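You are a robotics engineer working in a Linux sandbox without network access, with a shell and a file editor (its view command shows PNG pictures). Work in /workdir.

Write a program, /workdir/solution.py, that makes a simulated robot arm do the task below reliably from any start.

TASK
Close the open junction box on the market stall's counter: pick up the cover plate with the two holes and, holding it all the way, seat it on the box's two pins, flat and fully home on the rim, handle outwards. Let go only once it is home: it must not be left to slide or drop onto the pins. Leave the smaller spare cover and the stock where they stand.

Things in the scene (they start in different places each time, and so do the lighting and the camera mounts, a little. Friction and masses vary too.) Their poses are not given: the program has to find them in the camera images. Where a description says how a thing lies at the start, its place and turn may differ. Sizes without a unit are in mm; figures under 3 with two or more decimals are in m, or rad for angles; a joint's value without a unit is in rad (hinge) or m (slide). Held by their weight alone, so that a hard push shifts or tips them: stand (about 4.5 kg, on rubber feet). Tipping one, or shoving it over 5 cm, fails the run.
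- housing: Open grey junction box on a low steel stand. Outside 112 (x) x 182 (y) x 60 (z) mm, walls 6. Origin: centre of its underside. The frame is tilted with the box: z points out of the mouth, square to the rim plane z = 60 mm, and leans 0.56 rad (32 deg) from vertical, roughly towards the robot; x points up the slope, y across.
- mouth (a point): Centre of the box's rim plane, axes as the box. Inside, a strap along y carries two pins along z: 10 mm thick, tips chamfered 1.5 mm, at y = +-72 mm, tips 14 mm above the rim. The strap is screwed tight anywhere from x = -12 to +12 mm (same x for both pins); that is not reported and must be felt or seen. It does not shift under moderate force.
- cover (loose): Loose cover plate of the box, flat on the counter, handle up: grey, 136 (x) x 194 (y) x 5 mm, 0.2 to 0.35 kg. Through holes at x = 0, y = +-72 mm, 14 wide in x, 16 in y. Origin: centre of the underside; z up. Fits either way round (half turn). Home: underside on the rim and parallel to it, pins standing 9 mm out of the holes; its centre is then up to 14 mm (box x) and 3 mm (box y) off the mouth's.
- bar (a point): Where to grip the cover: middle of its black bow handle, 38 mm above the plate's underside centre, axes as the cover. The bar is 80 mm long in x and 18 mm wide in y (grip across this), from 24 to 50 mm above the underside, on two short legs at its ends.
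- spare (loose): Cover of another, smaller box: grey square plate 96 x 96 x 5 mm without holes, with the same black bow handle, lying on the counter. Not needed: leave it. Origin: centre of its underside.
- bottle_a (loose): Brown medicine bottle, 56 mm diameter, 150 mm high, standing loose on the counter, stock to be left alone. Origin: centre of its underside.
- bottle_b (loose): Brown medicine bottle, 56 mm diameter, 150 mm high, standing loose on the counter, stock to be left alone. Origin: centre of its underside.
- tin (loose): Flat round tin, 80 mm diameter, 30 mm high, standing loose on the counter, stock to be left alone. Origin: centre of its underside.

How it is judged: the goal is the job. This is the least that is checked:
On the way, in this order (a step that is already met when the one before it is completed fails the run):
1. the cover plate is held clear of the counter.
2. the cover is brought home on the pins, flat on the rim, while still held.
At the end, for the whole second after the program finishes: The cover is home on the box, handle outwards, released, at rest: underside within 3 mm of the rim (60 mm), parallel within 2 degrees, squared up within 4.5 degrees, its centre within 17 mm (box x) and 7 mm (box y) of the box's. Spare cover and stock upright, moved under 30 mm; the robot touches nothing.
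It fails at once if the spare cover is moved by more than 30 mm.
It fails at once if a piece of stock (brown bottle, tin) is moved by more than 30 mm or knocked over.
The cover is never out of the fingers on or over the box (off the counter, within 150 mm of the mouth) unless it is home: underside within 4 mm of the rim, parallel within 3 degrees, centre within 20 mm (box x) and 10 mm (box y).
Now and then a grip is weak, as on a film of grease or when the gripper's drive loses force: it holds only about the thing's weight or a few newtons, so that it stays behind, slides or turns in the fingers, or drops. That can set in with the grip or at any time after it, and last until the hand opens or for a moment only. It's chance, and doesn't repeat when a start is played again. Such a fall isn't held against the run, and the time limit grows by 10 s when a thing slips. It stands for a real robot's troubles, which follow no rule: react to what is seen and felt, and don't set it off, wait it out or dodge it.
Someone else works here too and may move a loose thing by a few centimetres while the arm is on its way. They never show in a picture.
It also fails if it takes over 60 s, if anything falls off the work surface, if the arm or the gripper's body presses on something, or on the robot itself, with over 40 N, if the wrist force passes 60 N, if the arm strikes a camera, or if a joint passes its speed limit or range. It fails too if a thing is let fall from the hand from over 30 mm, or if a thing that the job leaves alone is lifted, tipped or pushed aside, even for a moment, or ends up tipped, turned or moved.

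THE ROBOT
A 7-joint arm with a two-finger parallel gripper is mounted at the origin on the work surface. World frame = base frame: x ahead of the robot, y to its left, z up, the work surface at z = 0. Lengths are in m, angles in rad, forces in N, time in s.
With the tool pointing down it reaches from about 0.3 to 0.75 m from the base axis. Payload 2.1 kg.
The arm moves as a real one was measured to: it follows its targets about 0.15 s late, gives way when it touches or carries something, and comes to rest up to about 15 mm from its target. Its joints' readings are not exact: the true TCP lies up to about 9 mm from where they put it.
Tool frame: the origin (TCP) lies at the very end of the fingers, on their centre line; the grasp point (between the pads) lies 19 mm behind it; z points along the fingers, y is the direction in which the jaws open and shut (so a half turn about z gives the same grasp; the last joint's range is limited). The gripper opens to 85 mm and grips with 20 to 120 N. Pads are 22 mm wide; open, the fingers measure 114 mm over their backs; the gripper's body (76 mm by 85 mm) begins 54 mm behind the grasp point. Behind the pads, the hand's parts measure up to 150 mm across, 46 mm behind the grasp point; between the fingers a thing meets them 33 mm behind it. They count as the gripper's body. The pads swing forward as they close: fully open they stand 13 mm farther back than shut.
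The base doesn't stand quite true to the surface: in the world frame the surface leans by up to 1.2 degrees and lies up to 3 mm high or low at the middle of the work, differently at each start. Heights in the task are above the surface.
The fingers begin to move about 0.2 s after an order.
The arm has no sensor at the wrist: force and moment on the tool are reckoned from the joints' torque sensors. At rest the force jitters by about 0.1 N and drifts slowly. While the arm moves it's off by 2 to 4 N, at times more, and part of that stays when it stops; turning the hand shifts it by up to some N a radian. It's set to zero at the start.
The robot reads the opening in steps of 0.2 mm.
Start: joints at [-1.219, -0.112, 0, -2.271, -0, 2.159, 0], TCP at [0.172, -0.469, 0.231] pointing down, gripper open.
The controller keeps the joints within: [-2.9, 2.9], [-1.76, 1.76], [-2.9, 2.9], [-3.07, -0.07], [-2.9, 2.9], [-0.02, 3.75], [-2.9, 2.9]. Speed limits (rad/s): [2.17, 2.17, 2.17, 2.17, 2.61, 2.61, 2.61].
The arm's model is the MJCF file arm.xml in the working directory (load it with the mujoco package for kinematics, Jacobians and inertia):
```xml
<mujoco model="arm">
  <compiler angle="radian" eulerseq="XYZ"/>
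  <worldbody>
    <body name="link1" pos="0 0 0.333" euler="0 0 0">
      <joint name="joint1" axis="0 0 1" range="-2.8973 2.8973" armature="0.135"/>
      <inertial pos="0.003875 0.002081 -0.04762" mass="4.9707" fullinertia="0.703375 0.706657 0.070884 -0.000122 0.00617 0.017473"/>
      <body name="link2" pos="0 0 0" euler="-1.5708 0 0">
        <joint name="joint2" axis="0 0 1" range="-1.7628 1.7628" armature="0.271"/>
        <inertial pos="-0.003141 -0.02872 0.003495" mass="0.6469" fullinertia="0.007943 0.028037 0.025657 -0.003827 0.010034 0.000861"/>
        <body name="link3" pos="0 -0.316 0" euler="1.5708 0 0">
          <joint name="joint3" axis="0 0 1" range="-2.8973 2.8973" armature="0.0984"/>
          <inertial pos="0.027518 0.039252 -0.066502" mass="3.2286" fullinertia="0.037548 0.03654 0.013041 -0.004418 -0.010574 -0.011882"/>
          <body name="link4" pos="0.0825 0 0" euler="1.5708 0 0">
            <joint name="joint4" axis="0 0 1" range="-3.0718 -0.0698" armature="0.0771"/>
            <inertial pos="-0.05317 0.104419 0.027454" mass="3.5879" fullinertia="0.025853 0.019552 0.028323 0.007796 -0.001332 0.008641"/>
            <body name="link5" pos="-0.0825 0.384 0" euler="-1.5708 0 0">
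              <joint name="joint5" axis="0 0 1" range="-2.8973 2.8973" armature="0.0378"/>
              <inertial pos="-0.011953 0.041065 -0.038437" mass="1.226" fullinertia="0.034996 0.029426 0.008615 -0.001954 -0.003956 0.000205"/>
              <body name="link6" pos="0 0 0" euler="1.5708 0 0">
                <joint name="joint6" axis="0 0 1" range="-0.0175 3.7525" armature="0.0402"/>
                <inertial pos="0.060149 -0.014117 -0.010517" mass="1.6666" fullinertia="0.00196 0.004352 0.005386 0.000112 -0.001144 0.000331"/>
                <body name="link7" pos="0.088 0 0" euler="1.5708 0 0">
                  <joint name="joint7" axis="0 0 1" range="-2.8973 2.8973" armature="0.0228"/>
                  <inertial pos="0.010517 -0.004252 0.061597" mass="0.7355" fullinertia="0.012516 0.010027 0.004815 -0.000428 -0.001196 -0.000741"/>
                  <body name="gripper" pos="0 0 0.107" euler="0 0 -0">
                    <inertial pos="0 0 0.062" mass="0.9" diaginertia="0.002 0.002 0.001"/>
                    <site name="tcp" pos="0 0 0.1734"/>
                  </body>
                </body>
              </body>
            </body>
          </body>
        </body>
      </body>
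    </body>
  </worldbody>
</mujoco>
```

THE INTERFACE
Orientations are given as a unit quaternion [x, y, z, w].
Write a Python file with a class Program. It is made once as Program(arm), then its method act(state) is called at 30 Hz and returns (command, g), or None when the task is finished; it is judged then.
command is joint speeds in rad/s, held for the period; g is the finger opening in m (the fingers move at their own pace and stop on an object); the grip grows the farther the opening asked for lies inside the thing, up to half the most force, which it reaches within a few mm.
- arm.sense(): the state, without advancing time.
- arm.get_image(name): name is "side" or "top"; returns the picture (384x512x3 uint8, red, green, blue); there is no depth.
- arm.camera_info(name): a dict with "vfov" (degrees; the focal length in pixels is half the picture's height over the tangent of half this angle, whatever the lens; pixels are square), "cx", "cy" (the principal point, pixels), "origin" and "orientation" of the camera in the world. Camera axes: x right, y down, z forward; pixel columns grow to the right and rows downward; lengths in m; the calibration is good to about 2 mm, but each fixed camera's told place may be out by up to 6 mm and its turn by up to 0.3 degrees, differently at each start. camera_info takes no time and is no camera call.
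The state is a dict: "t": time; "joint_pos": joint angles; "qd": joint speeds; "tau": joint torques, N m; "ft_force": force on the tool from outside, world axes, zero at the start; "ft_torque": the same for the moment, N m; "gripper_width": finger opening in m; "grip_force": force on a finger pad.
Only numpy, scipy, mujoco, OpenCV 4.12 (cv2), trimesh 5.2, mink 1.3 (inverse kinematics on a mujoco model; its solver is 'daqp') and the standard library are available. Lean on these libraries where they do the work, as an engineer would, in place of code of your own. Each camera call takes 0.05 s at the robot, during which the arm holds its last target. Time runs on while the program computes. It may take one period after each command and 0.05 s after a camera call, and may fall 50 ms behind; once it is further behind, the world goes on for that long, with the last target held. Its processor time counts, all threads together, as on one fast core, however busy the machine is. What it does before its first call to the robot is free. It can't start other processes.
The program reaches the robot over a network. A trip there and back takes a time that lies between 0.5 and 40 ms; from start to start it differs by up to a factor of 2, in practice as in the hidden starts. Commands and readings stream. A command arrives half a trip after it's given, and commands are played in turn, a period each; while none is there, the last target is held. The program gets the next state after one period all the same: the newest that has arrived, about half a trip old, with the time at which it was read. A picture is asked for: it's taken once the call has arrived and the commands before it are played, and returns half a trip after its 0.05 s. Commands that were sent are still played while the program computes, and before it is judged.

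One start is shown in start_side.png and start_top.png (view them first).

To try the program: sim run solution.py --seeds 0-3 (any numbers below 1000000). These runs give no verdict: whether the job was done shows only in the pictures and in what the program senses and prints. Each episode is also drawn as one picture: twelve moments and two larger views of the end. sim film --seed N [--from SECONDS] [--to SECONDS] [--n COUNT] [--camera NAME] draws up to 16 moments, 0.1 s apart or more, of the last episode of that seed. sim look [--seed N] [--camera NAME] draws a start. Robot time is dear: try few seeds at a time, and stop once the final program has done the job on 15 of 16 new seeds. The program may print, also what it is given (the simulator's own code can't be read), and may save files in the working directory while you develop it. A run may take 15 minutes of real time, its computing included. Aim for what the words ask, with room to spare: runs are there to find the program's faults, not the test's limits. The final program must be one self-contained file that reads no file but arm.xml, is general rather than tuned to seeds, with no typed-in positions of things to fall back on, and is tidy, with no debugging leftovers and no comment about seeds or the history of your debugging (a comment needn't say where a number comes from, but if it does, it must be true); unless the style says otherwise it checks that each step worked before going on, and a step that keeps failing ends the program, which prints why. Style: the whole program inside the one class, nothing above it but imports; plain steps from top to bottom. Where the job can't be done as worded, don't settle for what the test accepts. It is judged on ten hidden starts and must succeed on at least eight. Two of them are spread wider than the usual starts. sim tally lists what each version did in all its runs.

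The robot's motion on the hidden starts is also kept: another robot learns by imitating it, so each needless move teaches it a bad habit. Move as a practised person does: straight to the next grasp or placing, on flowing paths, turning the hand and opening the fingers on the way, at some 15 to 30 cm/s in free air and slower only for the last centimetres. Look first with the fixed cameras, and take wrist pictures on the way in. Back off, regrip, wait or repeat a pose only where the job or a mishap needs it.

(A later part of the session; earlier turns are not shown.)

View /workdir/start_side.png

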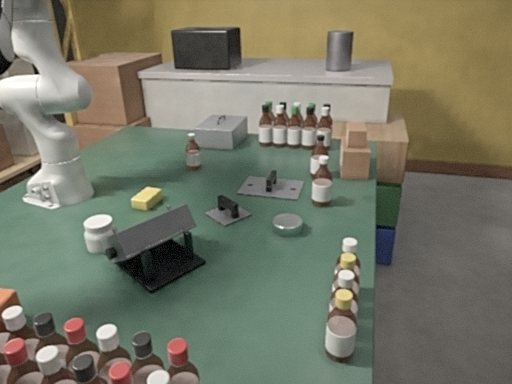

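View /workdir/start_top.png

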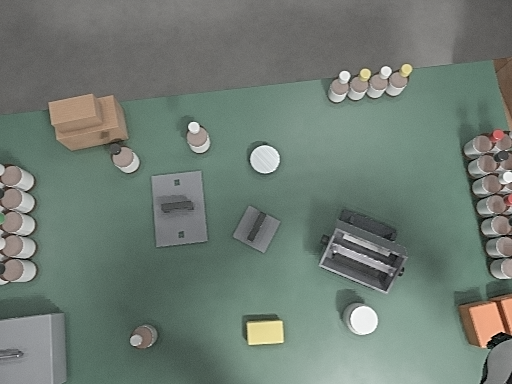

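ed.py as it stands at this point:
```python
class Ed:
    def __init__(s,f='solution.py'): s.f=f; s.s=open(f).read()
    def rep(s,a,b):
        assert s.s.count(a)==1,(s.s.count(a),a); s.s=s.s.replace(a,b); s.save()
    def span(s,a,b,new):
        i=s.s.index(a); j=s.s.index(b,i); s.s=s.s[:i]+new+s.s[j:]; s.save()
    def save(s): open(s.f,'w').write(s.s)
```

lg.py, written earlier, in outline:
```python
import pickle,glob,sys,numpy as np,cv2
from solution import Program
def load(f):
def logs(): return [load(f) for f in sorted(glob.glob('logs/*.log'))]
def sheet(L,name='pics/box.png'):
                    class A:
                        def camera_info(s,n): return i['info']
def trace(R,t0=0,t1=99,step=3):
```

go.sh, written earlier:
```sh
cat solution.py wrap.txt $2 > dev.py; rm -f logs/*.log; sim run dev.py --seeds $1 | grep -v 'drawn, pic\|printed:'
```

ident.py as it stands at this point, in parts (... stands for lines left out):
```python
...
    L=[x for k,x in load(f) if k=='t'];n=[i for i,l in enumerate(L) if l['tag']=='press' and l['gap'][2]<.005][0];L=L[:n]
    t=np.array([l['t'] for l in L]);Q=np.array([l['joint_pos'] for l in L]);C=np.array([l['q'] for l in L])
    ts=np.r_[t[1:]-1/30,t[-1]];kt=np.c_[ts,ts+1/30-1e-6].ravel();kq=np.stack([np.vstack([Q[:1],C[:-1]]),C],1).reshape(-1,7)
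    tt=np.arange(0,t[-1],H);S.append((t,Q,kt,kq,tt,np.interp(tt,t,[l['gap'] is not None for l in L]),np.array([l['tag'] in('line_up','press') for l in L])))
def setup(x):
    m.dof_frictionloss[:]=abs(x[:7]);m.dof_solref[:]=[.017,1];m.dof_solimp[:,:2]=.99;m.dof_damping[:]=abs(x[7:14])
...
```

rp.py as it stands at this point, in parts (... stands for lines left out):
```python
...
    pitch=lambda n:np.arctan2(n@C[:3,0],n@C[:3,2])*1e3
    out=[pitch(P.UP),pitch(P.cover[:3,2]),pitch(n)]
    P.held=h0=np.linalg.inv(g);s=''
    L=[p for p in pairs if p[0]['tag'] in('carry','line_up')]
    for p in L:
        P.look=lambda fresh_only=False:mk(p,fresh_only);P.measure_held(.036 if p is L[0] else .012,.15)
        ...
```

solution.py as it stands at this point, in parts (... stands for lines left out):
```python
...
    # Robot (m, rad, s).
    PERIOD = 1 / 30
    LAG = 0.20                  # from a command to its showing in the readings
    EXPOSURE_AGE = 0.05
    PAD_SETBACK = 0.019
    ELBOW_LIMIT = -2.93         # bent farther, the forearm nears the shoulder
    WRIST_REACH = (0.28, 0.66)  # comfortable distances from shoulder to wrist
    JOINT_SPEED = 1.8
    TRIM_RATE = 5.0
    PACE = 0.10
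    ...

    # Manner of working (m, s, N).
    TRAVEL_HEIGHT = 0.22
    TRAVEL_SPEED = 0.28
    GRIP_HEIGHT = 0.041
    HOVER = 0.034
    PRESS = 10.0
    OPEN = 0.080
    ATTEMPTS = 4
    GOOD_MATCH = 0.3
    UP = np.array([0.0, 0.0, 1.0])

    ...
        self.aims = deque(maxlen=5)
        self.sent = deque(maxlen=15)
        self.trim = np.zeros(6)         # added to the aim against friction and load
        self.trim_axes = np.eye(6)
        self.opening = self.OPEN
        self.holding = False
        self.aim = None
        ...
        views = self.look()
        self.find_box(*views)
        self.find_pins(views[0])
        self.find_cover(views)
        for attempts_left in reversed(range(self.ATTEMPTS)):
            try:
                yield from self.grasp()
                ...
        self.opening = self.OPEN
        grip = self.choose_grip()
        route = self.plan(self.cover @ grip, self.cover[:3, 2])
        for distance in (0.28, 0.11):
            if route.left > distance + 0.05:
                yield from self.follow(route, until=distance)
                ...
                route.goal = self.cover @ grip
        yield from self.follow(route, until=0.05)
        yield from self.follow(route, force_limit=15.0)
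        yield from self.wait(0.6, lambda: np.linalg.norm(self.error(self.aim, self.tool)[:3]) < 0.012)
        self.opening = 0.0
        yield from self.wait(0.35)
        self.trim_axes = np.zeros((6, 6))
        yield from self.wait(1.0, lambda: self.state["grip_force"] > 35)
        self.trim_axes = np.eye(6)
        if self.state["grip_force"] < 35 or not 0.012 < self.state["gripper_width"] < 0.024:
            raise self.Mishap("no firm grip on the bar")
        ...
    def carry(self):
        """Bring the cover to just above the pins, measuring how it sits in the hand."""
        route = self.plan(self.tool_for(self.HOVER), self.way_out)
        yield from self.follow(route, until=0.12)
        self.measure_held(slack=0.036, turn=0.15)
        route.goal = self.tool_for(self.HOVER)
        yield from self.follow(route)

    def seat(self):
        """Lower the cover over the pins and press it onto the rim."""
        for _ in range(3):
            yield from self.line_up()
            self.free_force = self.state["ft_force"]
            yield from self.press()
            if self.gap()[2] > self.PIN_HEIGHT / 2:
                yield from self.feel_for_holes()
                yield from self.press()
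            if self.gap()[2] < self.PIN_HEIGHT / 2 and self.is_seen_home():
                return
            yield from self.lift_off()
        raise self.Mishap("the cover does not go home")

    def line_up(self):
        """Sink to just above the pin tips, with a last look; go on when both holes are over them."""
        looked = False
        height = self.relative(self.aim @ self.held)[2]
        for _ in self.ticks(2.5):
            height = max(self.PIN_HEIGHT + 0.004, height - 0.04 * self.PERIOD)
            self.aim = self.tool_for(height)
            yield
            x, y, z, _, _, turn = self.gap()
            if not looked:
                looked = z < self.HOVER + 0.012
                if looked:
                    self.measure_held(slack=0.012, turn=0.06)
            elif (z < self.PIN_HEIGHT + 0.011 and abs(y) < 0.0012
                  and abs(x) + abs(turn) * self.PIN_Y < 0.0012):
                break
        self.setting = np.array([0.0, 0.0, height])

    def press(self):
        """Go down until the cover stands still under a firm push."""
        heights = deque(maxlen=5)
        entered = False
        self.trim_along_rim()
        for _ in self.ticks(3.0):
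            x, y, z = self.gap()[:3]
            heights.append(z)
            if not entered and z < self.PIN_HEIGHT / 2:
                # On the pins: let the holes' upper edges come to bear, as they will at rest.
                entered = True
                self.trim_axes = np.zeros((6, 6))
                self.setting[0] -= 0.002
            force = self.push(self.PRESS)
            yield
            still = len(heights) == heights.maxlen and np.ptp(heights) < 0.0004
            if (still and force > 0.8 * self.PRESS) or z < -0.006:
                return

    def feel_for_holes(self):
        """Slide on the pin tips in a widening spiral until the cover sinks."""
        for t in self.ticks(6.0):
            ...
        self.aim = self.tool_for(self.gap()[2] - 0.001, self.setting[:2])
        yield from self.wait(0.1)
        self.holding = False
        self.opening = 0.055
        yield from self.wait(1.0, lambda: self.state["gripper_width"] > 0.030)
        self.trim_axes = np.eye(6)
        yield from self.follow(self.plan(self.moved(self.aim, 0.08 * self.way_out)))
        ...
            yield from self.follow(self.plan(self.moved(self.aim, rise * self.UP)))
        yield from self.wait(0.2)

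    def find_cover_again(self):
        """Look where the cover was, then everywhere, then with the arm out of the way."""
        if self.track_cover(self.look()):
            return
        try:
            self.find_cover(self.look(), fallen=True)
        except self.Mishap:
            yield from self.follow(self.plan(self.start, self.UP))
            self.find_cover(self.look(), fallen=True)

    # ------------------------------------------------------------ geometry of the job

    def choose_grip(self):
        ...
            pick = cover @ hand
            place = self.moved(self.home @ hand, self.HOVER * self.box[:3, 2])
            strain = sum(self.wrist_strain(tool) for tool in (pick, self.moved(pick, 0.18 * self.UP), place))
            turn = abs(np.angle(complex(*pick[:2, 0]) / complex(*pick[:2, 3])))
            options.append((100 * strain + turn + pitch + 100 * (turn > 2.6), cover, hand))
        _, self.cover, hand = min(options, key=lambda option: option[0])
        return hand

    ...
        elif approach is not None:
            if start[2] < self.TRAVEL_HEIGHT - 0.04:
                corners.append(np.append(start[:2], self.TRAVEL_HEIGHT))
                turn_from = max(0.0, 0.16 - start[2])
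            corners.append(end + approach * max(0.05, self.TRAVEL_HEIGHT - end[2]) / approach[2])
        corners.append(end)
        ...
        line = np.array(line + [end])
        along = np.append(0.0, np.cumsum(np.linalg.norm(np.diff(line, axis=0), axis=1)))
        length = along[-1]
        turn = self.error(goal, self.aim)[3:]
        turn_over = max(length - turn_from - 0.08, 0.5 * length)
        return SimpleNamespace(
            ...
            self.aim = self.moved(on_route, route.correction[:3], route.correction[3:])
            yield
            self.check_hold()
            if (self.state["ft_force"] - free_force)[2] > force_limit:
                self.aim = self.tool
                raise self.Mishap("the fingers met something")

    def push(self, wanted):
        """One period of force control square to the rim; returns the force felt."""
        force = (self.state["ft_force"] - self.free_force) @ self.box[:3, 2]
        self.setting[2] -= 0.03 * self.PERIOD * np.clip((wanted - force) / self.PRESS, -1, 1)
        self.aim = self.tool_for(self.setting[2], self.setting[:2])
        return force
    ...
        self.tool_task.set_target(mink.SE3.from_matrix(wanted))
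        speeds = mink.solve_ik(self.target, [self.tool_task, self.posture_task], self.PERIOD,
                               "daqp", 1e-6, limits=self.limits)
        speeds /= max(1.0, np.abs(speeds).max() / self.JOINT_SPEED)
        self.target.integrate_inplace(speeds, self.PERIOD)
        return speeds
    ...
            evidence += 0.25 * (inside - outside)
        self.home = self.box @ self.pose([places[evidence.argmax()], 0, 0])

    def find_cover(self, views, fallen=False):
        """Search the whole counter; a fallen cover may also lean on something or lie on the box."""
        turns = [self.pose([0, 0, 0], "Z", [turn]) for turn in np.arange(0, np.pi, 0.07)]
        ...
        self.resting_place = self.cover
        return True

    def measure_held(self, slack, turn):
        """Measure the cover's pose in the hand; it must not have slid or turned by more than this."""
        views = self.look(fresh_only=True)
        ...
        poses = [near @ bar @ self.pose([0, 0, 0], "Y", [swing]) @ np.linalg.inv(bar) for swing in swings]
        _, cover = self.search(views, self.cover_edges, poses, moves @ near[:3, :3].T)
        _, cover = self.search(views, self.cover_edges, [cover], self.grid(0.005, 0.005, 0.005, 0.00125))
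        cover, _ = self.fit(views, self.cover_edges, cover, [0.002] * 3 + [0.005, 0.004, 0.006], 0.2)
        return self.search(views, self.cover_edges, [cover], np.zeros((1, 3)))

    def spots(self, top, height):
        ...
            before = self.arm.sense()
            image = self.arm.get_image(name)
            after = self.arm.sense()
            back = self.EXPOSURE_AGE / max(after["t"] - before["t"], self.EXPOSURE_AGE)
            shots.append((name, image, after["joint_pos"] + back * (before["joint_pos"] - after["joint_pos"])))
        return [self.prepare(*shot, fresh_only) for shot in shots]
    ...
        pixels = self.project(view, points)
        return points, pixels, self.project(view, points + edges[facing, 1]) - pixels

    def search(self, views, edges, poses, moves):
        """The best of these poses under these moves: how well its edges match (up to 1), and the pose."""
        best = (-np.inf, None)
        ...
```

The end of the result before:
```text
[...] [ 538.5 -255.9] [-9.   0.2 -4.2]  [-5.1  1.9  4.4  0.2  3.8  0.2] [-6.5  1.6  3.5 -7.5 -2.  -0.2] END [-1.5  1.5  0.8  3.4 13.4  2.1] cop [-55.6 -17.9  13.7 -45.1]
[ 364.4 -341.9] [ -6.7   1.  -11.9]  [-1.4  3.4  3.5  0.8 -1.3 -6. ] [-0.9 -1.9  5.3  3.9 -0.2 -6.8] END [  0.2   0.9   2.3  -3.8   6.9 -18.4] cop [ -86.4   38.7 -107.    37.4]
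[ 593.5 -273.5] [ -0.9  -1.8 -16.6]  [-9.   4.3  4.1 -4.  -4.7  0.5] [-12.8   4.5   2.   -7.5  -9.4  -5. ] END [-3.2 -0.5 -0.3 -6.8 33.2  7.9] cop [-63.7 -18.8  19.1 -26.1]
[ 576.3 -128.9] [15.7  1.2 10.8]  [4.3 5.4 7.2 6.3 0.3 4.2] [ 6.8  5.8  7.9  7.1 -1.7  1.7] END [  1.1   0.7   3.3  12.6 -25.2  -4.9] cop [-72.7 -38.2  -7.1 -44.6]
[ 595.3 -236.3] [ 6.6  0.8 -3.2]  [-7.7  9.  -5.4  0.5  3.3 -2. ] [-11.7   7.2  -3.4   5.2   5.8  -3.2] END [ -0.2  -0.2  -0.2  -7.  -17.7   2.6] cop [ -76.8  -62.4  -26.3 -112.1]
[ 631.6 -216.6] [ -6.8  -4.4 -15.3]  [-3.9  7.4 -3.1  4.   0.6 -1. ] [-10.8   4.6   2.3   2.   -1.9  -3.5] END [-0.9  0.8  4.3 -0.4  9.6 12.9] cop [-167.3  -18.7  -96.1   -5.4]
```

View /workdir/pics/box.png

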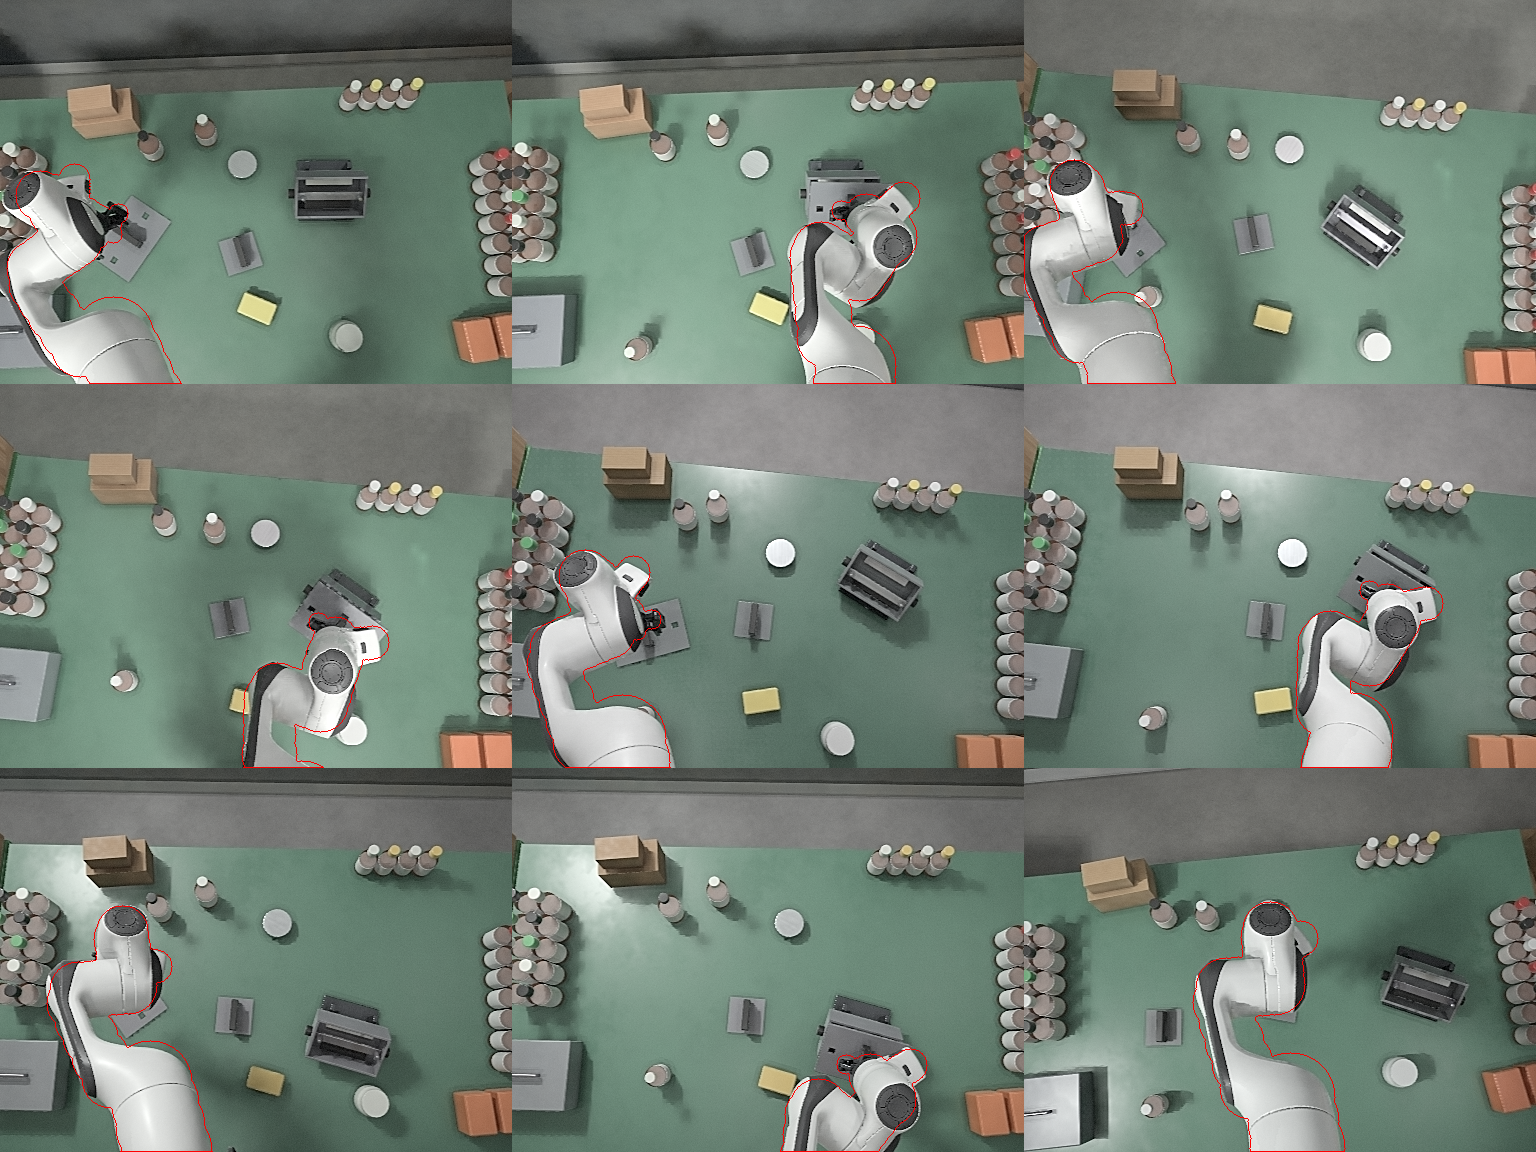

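```bash
cd /workdir; python - <<'E'
from ed import Ed
e=Ed()
e.rep('[0.002] * 3 + [0.005, 0.004, 0.006]','[0.002] * 3 + [0.008, 0.007, 0.010]')
e.rep('EXPOSURE_AGE = 0.05\n','EXPOSURE_AGE = 0.055        # of a picture when it arrives\n')
e.rep('max(after["t"] - before["t"], self.EXPOSURE_AGE)','max(after["t"] - before["t"], self.PERIOD)')
e.rep('HOVER = 0.034','HOVER = 0.042');e.rep('PRESS = 10.0','PRESS = 12.0\n    SINK_SPEED = 0.03')
e.rep('JOINT_SPEED = 1.8','JOINT_SPEED = np.array([1.7] * 4 + [2.1] * 3)')
e.rep('np.abs(speeds).max() / self.JOINT_SPEED','np.abs(speeds / self.JOINT_SPEED).max()')
e.span('        for distance in (0.28','        yield from self.wait(0.6','''        if route.left > 0.15:
            yield from self.follow(route, until=0.075)
            self.track_cover(self.look())
            route.goal = self.cover @ grip
            if np.linalg.norm(self.error(route.goal, route.end)[:3]) > 0.02:
                route.top_speed = 0.10
        yield from self.follow(route, force_limit=18.0)
''')
e.rep('if (self.state["ft_force"] - free_force)[2] > force_limit:','if np.linalg.norm(self.state["ft_force"] - free_force) > force_limit:')
e.rep('yield from self.follow(route, until=0.12)','yield from self.follow(route, until=0.09)')
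e.span('    def seat(self)','    def feel_for_holes','''    def seat(self):
        """Lower the cover over the pins and press it onto the rim."""
        for _ in range(3):
            self.setting = np.array([0.0, 0.0, self.HOVER])
            yield from self.sink_to(self.HOVER + 0.008)
            self.measure_held(slack=0.012, turn=0.06)
            yield from self.sink_to(self.PIN_HEIGHT + 0.007)
            yield from self.press()
            if self.gap()[2] > self.PIN_HEIGHT / 2:
                yield from self.feel_for_holes()
                yield from self.press()
            if self.gap()[2] < self.PIN_HEIGHT / 2 and self.is_seen_home():
                return
            yield from self.lift_off()
        raise self.Mishap("the cover does not go home")

    def sink_to(self, height):
        """Descend steadily, which keeps the joints from sticking, and note the force read in free air."""
        forces = deque([self.state["ft_force"]], maxlen=6)
        for _ in self.ticks(2.0):
            if self.gap()[2] < height:
                break
            self.setting[2] = max(height - 0.02, self.setting[2] - self.SINK_SPEED * self.PERIOD)
            self.aim = self.tool_for(self.setting[2])
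            yield
            forces.append(self.state["ft_force"])
        self.free_force = np.median(forces, axis=0)

    def press(self):
        """Go down until the cover stands still under a firm push."""
        heights = deque(maxlen=6)
        entered = False
        self.trim_along_rim()
        for _ in self.ticks(3.0):
            heights.append(self.gap()[2])
            if not entered and heights[-1] < self.PIN_HEIGHT / 2 + 0.002:
                # The pins guide it now. Bring the holes' upper edges to bear on them, as they
                # will at rest, and ease the grip so that the plate can swivel flat on the rim.
                entered = True
                self.trim_axes = np.zeros((6, 6))
                self.setting[0] -= 0.002
                self.opening = self.EASED
            force = self.push(self.PRESS)
            yield
            still = len(heights) == heights.maxlen and np.ptp(heights) < 0.0004
            if (still and force > 0.75 * self.PRESS) or heights[-1] < -0.006:
                return

''')
e.rep('    OPEN = 0.080\n','    OPEN = 0.080\n    EASED = 0.0165\n')
e.rep('self.setting[2] -= 0.03 *','self.setting[2] -= self.SINK_SPEED *')
e.rep('''        self.trim_axes = np.eye(6)
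        rise = self.HOVER''','''        self.opening = 0.0
        self.trim_axes = np.eye(6)
        rise = self.HOVER''')
e.rep('self.state["gripper_width"] > 0.030','self.state["gripper_width"] > 0.022')
# turning relative to the bearing
e.span('        turn = self.error(goal, self.aim)[3:]','    def push(self','''        turn = self.error(self.unswung(goal), self.unswung(self.aim))[3:]
        return SimpleNamespace(
            start=self.aim, end=goal, goal=goal, correction=np.zeros(6), line=line, along=along, left=length,
            turn=turn, turn_from=turn_from, turn_over=max(length - turn_from - 0.07, 0.5 * length),
            speed=0.0, top_speed=self.TRAVEL_SPEED)

    def follow(self, route, until=0.0, force_limit=np.inf):
        """Travel along a route until this much of it is left; changes of its goal are blended in."""
        free_force = self.state["ft_force"]
        u = 0.0
        while route.left > until:
            turning = np.linalg.norm(route.turn) * 6 * u * (1 - u) / route.turn_over
            route.speed = min(route.top_speed, route.speed + self.ACCELERATION * self.PERIOD,
                              0.05 + 2.5 * route.left, self.TURN_SPEED / (turning + 1e-6))
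            step = min(route.left, route.speed * self.PERIOD)
            route.correction += ((self.error(route.goal, route.end) - route.correction)
                                 * min(1.0, 2.5 * step / route.left))
            route.left -= step
            done = route.along[-1] - route.left
            point = np.array([np.interp(done, route.along, axis) for axis in route.line.T])
            u = np.clip((done - route.turn_from) / route.turn_over, 0, 1)
            turned = self.moved(self.unswung(route.start), np.zeros(3), route.turn * u * u * (3 - 2 * u))
            on_route = self.moved(turned, point - turned[:3, 3], self.UP * np.arctan2(point[1], point[0]))
            self.aim = self.moved(on_route, route.correction[:3], route.correction[3:])
            yield
            self.check_hold()
            if np.linalg.norm(self.state["ft_force"] - free_force) > force_limit:
                self.aim = self.tool
                raise self.Mishap("the fingers met something")

    def unswung(self, pose):
        """The pose as seen from the arm, without the swing of its base."""
        return self.moved(pose, np.zeros(3), -self.UP * np.arctan2(pose[1, 3], pose[0, 3]))

''')
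e.rep('    TRAVEL_SPEED = 0.28\n','    TRAVEL_SPEED = 0.28\n    TURN_SPEED = 1.8\n    ACCELERATION = 1.0\n')
e.rep('turn_from = max(0.0, 0.16 - start[2])','turn_from = max(0.0, 0.14 - start[2])')
e.span('            turn = abs(np.angle(','        _, self.cover, hand','''            now, there, later = (np.arctan2(*self.unswung(tool)[1::-1, 0]) for tool in (self.aim, pick, place))
            turning = abs(there - now) + abs(later - there)
            options.append((100 * strain + turning + 2 * pitch + 100 * (abs(there) > 2.5), cover, hand))
''')
e.span('    def find_cover_again','    # ------------------------------------------------------------ geometry','''    def find_cover_again(self):
        """Look where the cover was, then everywhere, then with the arm out of the way."""
        if self.track_cover(self.look()) > 0.42 or self.find_cover(self.look()):
            return
        yield from self.follow(self.plan(self.start, self.UP))
        yield from self.wait(0.3)
        views = self.look()
        if not (self.find_cover(views) or self.find_leaning_cover(views)):
            raise self.Mishap("the cover is not to be seen lying handle up")

''')
e.rep('''        self.find_cover(views)
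''','''        if not self.find_cover(views):
            raise self.Mishap("the cover is not to be seen")
''')
e.span('    def find_cover(self','    def measure_held','''    def cover_candidates(self, top, within):
        """The best match of a level cover near each spot, best first."""
        turns = [self.pose([0, 0, 0], "Z", [turn]) for turn in np.arange(0, np.pi, 0.07)]
        found = [self.search([top], self.cover_edges, [self.moved(turn, spot) for turn in turns],
                             self.grid(within, within, 0)) for spot in self.spots(top, 0.0)]
        return sorted(found, key=lambda item: -item[0])

    def find_cover(self, views):
        """Search the counter for the cover lying flat; says whether it is there."""
        found = self.cover_candidates(views[0], 0.04)
        if not found or found[0][0] < 0.52:
            return False
        self.cover, self.counter_shift = self.fit(views, self.cover_edges, found[0][1],
                                                  [0.01, 0.01, 0.005, 0.01, 0.01, 0.1], 2.0)
        self.resting_place = self.cover
        return True

    def find_leaning_cover(self, views):
        """Search for a fallen cover that leans on something or lies on the box."""
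        top, found = views[0], []
        tilts = [tilt for tilt in self.grid(0.6, 0.6, 0, 0.15) if np.linalg.norm(tilt) < 0.65]
        for _, level in self.cover_candidates(top, 0.08)[:3]:
            sight = (top.camera[:3, 3] - level[:3, 3]) / top.camera[2, 3]
            poses = [self.moved(self.moved(level, 0.06 * sight, turn * self.UP), np.zeros(3), tilt)
                     for tilt in tilts for turn in (-0.08, 0, 0.08)]
            moves = self.grid(0.015, 0.015, 0.06, 0.005) @ [[1, 0, 0], [0, 1, 0], sight]
            _, cover = self.search(views, self.cover_edges, poses, moves)
            for _ in range(2):
                cover, _ = self.fit(views, self.cover_edges, cover, [0.005] * 3 + [0.08] * 3, 1.0)
            found.append(self.search(views, self.cover_edges, [cover]))
        match, cover = max(found, key=lambda item: item[0], default=(0.0, None))
        if match > 0.42:
            self.cover, self.counter_shift = cover, np.zeros(2)
        return match > 0.42

    def track_cover(self, views):
        """Follow the lying cover if it has been shifted; returns how well it is seen."""
        side = views[1]
        side.centre += self.counter_shift
        corners = self.project(side, self.apply(self.box, self.box_edges[:, 0]))
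        for image, value in ((side.hidden, 1), (side.worth, 0), (side.grain, 0)):
            cv2.fillConvexPoly(image, cv2.convexHull(corners.round().astype(np.int32)), value)
        poses = [self.cover @ self.pose([0, 0, 0], "Z", [turn]) for turn in np.arange(-0.42, 0.43, 0.06)]
        _, cover = self.search(views, self.cover_edges, poses, self.grid(0.06, 0.06, 0))
        cover, _ = self.fit(views, self.cover_edges, cover, [0.005, 0.005, 0.001, 0.002, 0.002, 0.05], 0.3)
        unmoved, match = (self.search(views, self.cover_edges, [pose])[0] for pose in (self.cover, cover))
        if match > max(self.GOOD_MATCH, unmoved + 0.03):
            self.cover = cover
        return max(match, unmoved)

''')
e.rep('def search(self, views, edges, poses, moves):','def search(self, views, edges, poses, moves=np.zeros((1, 3))):')
e.rep('[cover], np.zeros((1, 3)))','[cover])')
w=Ed('wrap.txt');w.rep("'line_up',","'sink_to',")
w.rep("track'%s.state['t'],r,'%.2f'%s.m,","track %.2f'%(s.state['t'],r),")
w.rep("s.gap()*1e3 if s.holding and n!='grasp' else '')","(s.gap()*1e3,int(s.state['grip_force'])) if s.holding and n!='grasp' else '')")
w.s=w.s.replace("(s.gap()*1e3,int(s.state['grip_force']))","str(s.gap()*1e3)+' grip %d'%s.state['grip_force']");w.save()
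E
sed -i "s/('carry','line_up')/('carry','line_up','sink_to')/" lg.py rp.py
cat > t2.py <<'E'
from rp import *
import time
for P,g,pairs,mk,T in cases():
    a=P.find_cover(mk(pairs[-1],False));t=time.time();c=P.search;M=[]
    def s(*x):
        r=c(*x)
        if len(x)==3:M.append(round(r[0],2))
        return r
    P.search=s;r=P.find_leaning_cover(mk(pairs[-1],False));print(a,r,np.array(M)*100,P.relative(P.cover)*1e3,'%.1f s'%(time.time()-t))
E
python t2.py; sh go.sh 6,12,15,16-18;python - <<'E'
from lg import *
L=logs();trace(pick(L,631.5,-216.5),7,15,2)
E
```

```text
seed 6: ran (12.37 s, 0.42 s of it while the program computed)
  peaks (forces smoothed over 0.04 s; joint_speed as a share of its limit): {'wrist_N': 15.09, 'joint_speed': 0.43}
    box [ 406.3 -235.5  101.6] pin -5.0
    cover [503.8 122.1   3.4] pitch 0.35
      3.27 track 0.60 [0. 0. 0. 0. 0. 0.]
    0.00-4.80 grasp 
      6.60 locate 0.58 1 [-1.3 -0.6 -0.4 -9.1 -6.3  4.3] 
    4.80-7.40 carry [-3.3 -2.1 61.9  1.3 -6.6  4.9] grip 59
    7.40-7.53 sink_to [-6.4 -1.1 47.5  0.4 -1.7 11.7] grip 59
      7.53 locate 0.42 1 [ 1.9  0.4  2.3  5.9 10.7 -1.6] 
    7.53-8.47 sink_to [-1.9  0.  20.7  2.  -1.   6.2] grip 59
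    8.47-9.41 press [-0.7  0.   0.8 -0.9 -2.9 -4.9] grip 61
      home? True [39.2 22.1 27.3 24.6 28.7 25.1]
      home? True [41.5 21.  30.1 25.6 31.6 25.1]
    9.41-10.92 release 
    The cover is home.
seed 12: ran (17.77 s, 0.42 s of it while the program computed)
  peaks (forces smoothed over 0.04 s; joint_speed as a share of its limit): {'wrist_N': 10.87, 'joint_speed': 0.56}
    box [ 593.5 -273.5   97.3] pin 12.0
    cover [613.5 344.4  -6. ] pitch 0.21
      4.11 track 0.52 [0. 0. 0. 0. 0. 0.]
    0.00-5.58 grasp 
    Mishap at 6.4 s: the cover slipped out of the fingers.
    6.38-7.08 put_back 
      7.08 track 0.56 [ 13.7   5.9  -0.1   0.   -0.3 -57. ]
    7.08-7.08 find_cover_again 
    cover [627.3 350.3  -6.2] pitch 0.21
      7.79 track 0.57 [0. 0. 0. 0. 0. 0.]
    7.08-9.23 grasp 
      11.93 locate 0.56 1 [-11.2   3.    0.7   3.  -14.9  -5.9] 
    9.23-12.70 carry [-3.5 -2.1 61.3  4.8  1.3 -5.7] grip 58
    12.70-12.80 sink_to [-4.8  1.  48.8  7.3  3.3  1. ] grip 58
      12.80 locate 0.49 1 [-2.4  2.1 -0.5 -1.  -3.9 -2.4] 
    12.80-13.77 sink_to [-1.3  0.3 20.6  1.2  6.   3.7] grip 58
    13.77-14.83 press [-1.6 -0.3 -0.7  0.2  6.8  3.2] grip 59
      home? True [37.8 21.2 27.7 23.5 32.5 24.8]
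      home? True [43.1 21.8 31.  23.  34.6 26.1]
    14.83-16.32 release 
    The cover is home.
seed 15: ran (11.47 s, 0.42 s of it while the program computed)
  peaks (forces smoothed over 0.04 s; joint_speed as a share of its limit): {'wrist_N': 8.36, 'joint_speed': 0.48}
    box [ 631.6 -216.6   86.9] pin -5.0
    cover [490.5 -81.9  -4. ] pitch 0.21
      2.73 track 0.41 [12.2 -5.5 -0.2  0.3  0.5 41.1]
    0.00-4.25 grasp 
      5.58 locate 0.49 1 [-8.8  3.2  2.9 -9.7  5.8 -3.3] 
    4.25-6.41 carry [-3.1 -2.  56.1 10.7  6.4 22.3] grip 58
    6.41-6.47 sink_to [-2.6 -0.6 49.7 12.3  4.8 26. ] grip 58
      6.47 locate 0.53 1 [ 1.5  1.8 -5.2 -3.3  3.4  1.1] 
    6.47-7.53 sink_to [-3.3 -0.7 20.7  1.4 -0.1  0.1] grip 58
    7.53-8.46 press [-0.5 -0.1  0.1 -2.3 -2.8 -0.7] grip 60
      home? True [39.3 29.8 28.8 28.4 29.6 33.2]
      home? True [42.  22.5 28.9 27.8 29.6 28.3]
    8.46-10.02 release 
    The cover is home.
seed 16: ran (14.71 s, 0.42 s of it while the program computed)
  peaks (forces smoothed over 0.04 s; joint_speed as a share of its limit): {'wrist_N': 10.12, 'joint_speed': 0.43}; upsets: ['cover was moved 20 mm at 3.6 s']
    box [ 564.2 -311.3  104.7] pin 10.8
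    cover [478.2 387.8  -4.3] pitch 0.21
      4.15 track 0.63 [19.6 -3.9 -0.  -0.2  0.6  1.5]
    0.00-5.85 grasp 
      8.75 locate 0.58 1 [-7.5 -2.8  7.5  4.   0.4 -7.9] 
    5.85-9.55 carry [ -2.2   0.2  56.1  -1.    9.3 -19.6] grip 59
    9.55-9.62 sink_to [ -2.8   2.6  48.    0.5   9.7 -17.5] grip 59
      9.62 locate 0.53 1 [-0.2  0.9 -1.8 12.6  2.7 -1.9] 
    9.62-10.64 sink_to [-1.5  0.4 20.2 -0.1 -0.2 -0.8] grip 59
    10.64-11.78 press [-1.5 -1.5 -1.1 -2.9 -0.5  0.8] grip 60
      home? True [48.4 28.4 38.4 34.7 40.7 33.8]
      home? True [51.9 24.  35.  30.  39.  30.4]
    11.78-13.28 release 
    The cover is home.
seed 17: ran (12.55 s, 0.38 s of it while the program computed)
  peaks (forces smoothed over 0.04 s; joint_speed as a share of its limit): {'wrist_N': 12.63, 'joint_speed': 0.34}
    box [ 449.2 -351.1   87.7] pin -4.0
    cover [497.6 101.5  -1.2] pitch 0.21
      3.18 track 0.58 [0. 0. 0. 0. 0. 0.]
    0.00-4.68 grasp 
      6.82 locate 0.59 1 [-4.1  5.8  5.4  7.3 14.1 -9.4] 
    4.68-7.62 carry [ -2.9   3.6  54.9   5.2   7.3 -13.4] grip 59
    7.62-7.69 sink_to [ -2.4   4.5  47.    5.6   7.5 -10.8] grip 59
      7.69 locate 0.45 1 [-1.5 -0.4 -0.8 -8.  -9.1  0.5] 
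    7.69-8.72 sink_to [-1.2  0.8 20.1  5.4  7.2  0.2] grip 59
    8.72-9.59 press [-0.2 -0.3  1.1  3.6 -0.1 -2.1] grip 60
      home? True [45.9 28.4 34.5 35.3 38.5 38.7]
      home? True [46.9 24.9 31.1 32.2 35.  35.8]
    9.59-11.10 release 
    The cover is home.
seed 18: ran (12.52 s, 0.36 s of it while the program computed)
  peaks (forces smoothed over 0.04 s; joint_speed as a share of its limit): {'wrist_N': 10.02, 'joint_speed': 0.44}; upsets: ['cover was moved 35 mm at 2.8 s']
    box [ 405.2 -353.5   92.4] pin -8.0
    cover [616.4 -12.   -1.5] pitch 0.21
      3.09 track 0.56 [30.6 16.9  0.1  0.6 -0.5  4.6]
    0.00-4.81 grasp 
      6.91 locate 0.49 1 [-9.5  8.   7.4  8.1 13.1 -0.3] 
    4.81-7.72 carry [ -5.5  -0.4  62.6 -12.3   0.1 -47.7] grip 58
    7.72-7.86 sink_to [ -4.    0.6  47.6  -8.6   0.8 -38.1] grip 58
      7.86 locate 0.46 1 [ -2.6  -2.6   3.6   6.8   6.1 -10.7] 
    7.86-8.81 sink_to [ 0.2  1.  20.3  0.4 -0.3  2.8] grip 58
    8.81-9.54 press [ 0.6  0.1  5.4  6.3 -2.7  3.5] grip 60
      home? True [38.5 30.9 28.8 28.1 28.3 27.2]
      home? True [43.7 26.3 31.9 26.4 29.2 26.2]
    9.54-11.06 release 
    The cover is home.
6 run
7.03 sink_to [ 3.7  0.4 35.1  3.8  1.2 21.1] e [-3.9 -0.3 -8. ] tr [7.1 1.4 0.2] F [-1.4 -0.6  1.3] 17.2 59
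7.09 sink_to [ 3.3 -0.1 34.3  2.   1.4 16.3] e [-3.4  0.1 -9.2] tr [ 6.5  1.5 -0.1] F [-1.1 -0.   0.7] 17.2 59
7.16 sink_to [ 2.5 -0.3 32.8  0.8  1.6 12. ] e [-2.6  0.3 -9.8] tr [ 6.2  1.6 -0.5] F [-0.2 -1.2  0.3] 17.2 59
7.22 sink_to [ 1.3 -0.5 30.7  0.2  1.7  8.2] e [-1.4  0.5 -9.7] tr [ 6.   1.7 -0.8] F [-0.5 -1.6  0.7] 17.2 59
7.29 sink_to [ 0.1 -0.5 28.3  0.2  1.7  5.2] e [-0.1  0.5 -9.3] tr [ 6.1  1.8 -1. ] F [-1.  -1.5  0.2] 17.2 59
7.36 sink_to [-1.2 -0.6 25.9  0.5  1.4  2.9] e [ 1.1  0.6 -8.9] tr [ 6.4  1.9 -1.1] F [-2.2 -1.3  0.7] 17.2 59
7.42 sink_to [-2.3 -0.6 23.6  0.9  0.9  1.4] e [ 2.3  0.6 -8.6] tr [ 6.9  2.  -1.2] F [-2.6 -1.7  0.3] 17.2 59
7.49 sink_to [-3.1 -0.7 21.6  1.3  0.2  0.4] e [ 3.1  0.7 -8.6] tr [ 7.6  2.1 -1.3] F [-2.  -1.6  0.9] 17.2 59
7.56 press   [-3.3 -0.7 19.9  1.5 -0.5 -0.1] e [ 3.3  0.8 -8.8] tr [ 8.2  2.3 -1.3] F [-2.5 -1.   1.9] 17.2 59
7.62 press   [-2.8 -0.7 18.3  1.3 -1.1 -0.3] e [ 2.9  0.7 -9. ] tr [ 8.7  2.4 -1.3] F [-2.  -0.7  1.7] 17.2 59
7.69 press   [-2.  -0.6 16.7  1.  -1.6 -0.3] e [ 2.   0.6 -9.3] tr [ 9.   2.5 -1.3] F [-2.3 -0.9  1.9] 17.2 59
7.76 press   [-1.1 -0.5 15.   0.6 -2.  -0.3] e [ 1.1  0.5 -9.4] tr [ 9.1  2.6 -1.3] F [-2.9 -1.2  1.3] 17.2 59
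7.83 press   [-0.4 -0.4 13.1  0.2 -2.2 -0.3] e [ 0.4  0.4 -9.5] tr [ 9.1  2.6 -1.3] F [-2.3 -1.   1.4] 17.2 59
7.89 press   [-0.  -0.3 11.1 -0.1 -2.2 -0.2] e [ 0.1  0.3 -9.5] tr [ 9.   2.7 -1.3] F [-2.2 -0.7  1.1] 17.2 59
7.96 press   [ 0.1 -0.2  9.1 -0.3 -2.2 -0.1] e [-0.   0.2 -9.4] tr [ 9.   2.7 -1.3] F [-3.  -1.2  0.8] 17.2 59
8.03 press   [ 0.  -0.2  7.1 -0.5 -2.1  0. ] e [-2.   0.2 -9.3] tr [ 9.   2.7 -1.3] F [-3.  -1.3  1. ] 17.2 59
8.09 press   [-0.1 -0.2  5.1 -0.7 -2.   0.1] e [-1.9  0.1 -9.3] tr [ 9.   2.7 -1.3] F [-2.7 -1.1  1.1] 17.2 59
8.16 press   [-0.2 -0.2  3.1 -0.8 -2.   0.3] e [-1.7  0.1 -9.3] tr [ 9.   2.7 -1.3] F [-1.9 -1.1  1.1] 17.2 59
8.22 press   [-0.7 -0.2  1.1 -0.9 -2.   0.5] e [-1.3  0.1 -9.1] tr [ 9.   2.7 -1.3] F [-1.2 -0.7  3.3] 17.2 59
8.29 press   [-0.6  0.   0.2 -0.9 -2.5  0.7] e [-1.4 -0.1 -8.6] tr [ 9.   2.7 -1.3] F [-1.5 -1.1 10.5] 17.2 60
8.36 press   [-0.5 -0.1  0.2 -1.8 -2.7 -0.6] e [-1.4  0.1 -9. ] tr [ 9.   2.7 -1.3] F [-1.7 -0.8 10. ] 17.2 60
8.43 press   [-0.5 -0.1  0.1 -2.2 -2.8 -0.8] e [-1.4  0.1 -9.5] tr [ 9.   2.7 -1.3] F [-1.6 -0.5  9.9] 17.2 60
8.65 release [-0.5 -0.1 -0.1 -2.8 -2.9 -0.5] e [-1.4  0.  -0.9] tr [ 9.   2.7 -1.3] F [-1.5 -0.4 11.6] 17.2 60
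8.72 release [ 615.4 -212.9  106.1] e [-1.4  0.  -0.8] tr [ 9.   2.7 -1.3] F [-1.3 -0.2 11.4] 17.2 60
8.78 release [ 615.5 -212.9  106.1] e [-1.4  0.  -0.9] tr [ 9.   2.7 -1.3] F [-1.5 -0.9 11.4] 17.2 60
8.85 release [ 615.5 -212.9  106.1] e [-1.5  0.  -0.9] tr [ 9.   2.7 -1.3] F [-1.7 -0.9 11. ] 17.2 60
8.92 release [ 615.5 -212.9  106.2] e [-1.6 -0.  -0.9] tr [ 9.   2.7 -1.3] F [-2.  -1.5 10. ] 17.2 60
8.98 release [ 615.9 -212.9  106.4] e [-1.9 -0.2 -0.9] tr [ 9.   2.7 -1.3] F [-0.4 -0.6  2.8] 21.9 0
9.05 release [ 616.7 -213.   107. ] e [-1.9 -0.5  2.1] tr [ 8.2  2.6 -1.6] F [-0.4 -0.7  3.6] 31.9 0
9.12 release [ 617.1 -213.1  107.4] e [-0.3 -0.6  9.5] tr [ 7.4  2.4 -1.9] F [-0.  -0.8  3.2] 41.8 0
9.18 release [ 617.2 -213.1  107.5] e [ 3.1 -0.5 21.2] tr [ 6.8  2.3 -2. ] F [-0.3 -0.8  3.1] 51.8 0
9.25 release [ 617.3 -213.1  107.6] e [ 6.5 -0.4 32.9] tr [ 6.4  2.2 -1.8] F [-0.4 -0.8  3.4] 55.1 0
9.32 release [ 617.8 -213.3  108.3] e [ 8.7 -0.5 42.4] tr [ 6.2  2.1 -1.2] F [-1.3 -0.8  2.2] 55.1 0
9.38 release [ 619.  -213.6  111.7] e [ 8.2 -0.8 48.6] tr [ 5.9  2.  -0.2] F [-3.  -1.2  1.2] 55.1 0
9.45 release [ 621.7 -214.1  119.9] e [ 3.7 -2.  50. ] tr [5.4 1.8 1. ] F [-1.7 -2.4  2.3] 55.1 0
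9.52 release [ 624.2 -213.9  131.9] e [-2.8 -3.7 47. ] tr [4.2 1.4 2.5] F [ 0.  -1.1  1.5] 55.1 0
9.58 release [ 624.1 -212.7  144.8] e [-7.7 -4.9 40.8] tr [2.3 0.8 4. ] F [-1.7 -0.7  1.3] 55.1 0
9.65 release [ 621.5 -210.7  156.8] e [-10.3  -5.2  33. ] tr [0.2 0.1 5.2] F [-2.3 -1.   2.3] 55.1 0
9.72 release [ 616.9 -208.5  166.8] e [-10.9  -4.8  24.4] tr [-2.1 -0.6  5.9] F [-1.5 -2.4  2.2] 55.1 0
9.78 release [ 611.5 -206.2  174.3] e [-10.1  -3.8  15. ] tr [-4.1 -1.1  6.1] F [-1.4 -2.1  2.7] 55.1 0
9.85 release [ 606.1 -204.2  179.4] e [-8.2 -2.7  7.6] tr [-5.7 -1.5  5.9] F [-1.7 -1.   3.1] 55.1 0
9.92 release [ 601.3 -202.5  182.5] e [-5.8 -1.6  2.3] tr [-6.7 -1.7  5.4] F [-1.8 -0.3  2. ] 55.1 0
9.98 release [ 597.5 -201.2  183.8] e [-3.2 -0.6 -0.9] tr [-7.1 -1.7  4.9] F [-0.3 -0.7  2.9] 55.1 0
Traceback (most recent call last):
  File "/workdir/t2.py", line 3, in <module>
    for P,g,pairs,mk,T in cases():
                          ~~~~~^^
  File "/workdir/rp.py", line 10, in cases
    v=mk(pairs[0],False);P.find_box(*v);P.find_pins(v[0]);P.find_cover(v);g=P.choose_grip()
                                                                            ~~~~~~~~~~~~~^^
  File "/workdir/solution.py", line 307, in choose_grip
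    now, there, later = (np.arctan2(*self.unswung(tool)[1::-1, 0]) for tool in (self.aim, pick, place))
    ^^^^^^^^^^^^^^^^^
  File "/workdir/solution.py", line 307, in <genexpr>
    now, there, later = (np.arctan2(*self.unswung(tool)[1::-1, 0]) for tool in (self.aim, pick, place))
                                     ~~~~~~~~~~~~^^^^^^
  File "/workdir/solution.py", line 391, in unswung
    return self.moved(pose, np.zeros(3), -self.UP * np.arctan2(pose[1, 3], pose[0, 3]))
                                                               ~~~~^^^^^^
TypeError: 'NoneType' object is not subscriptable
```

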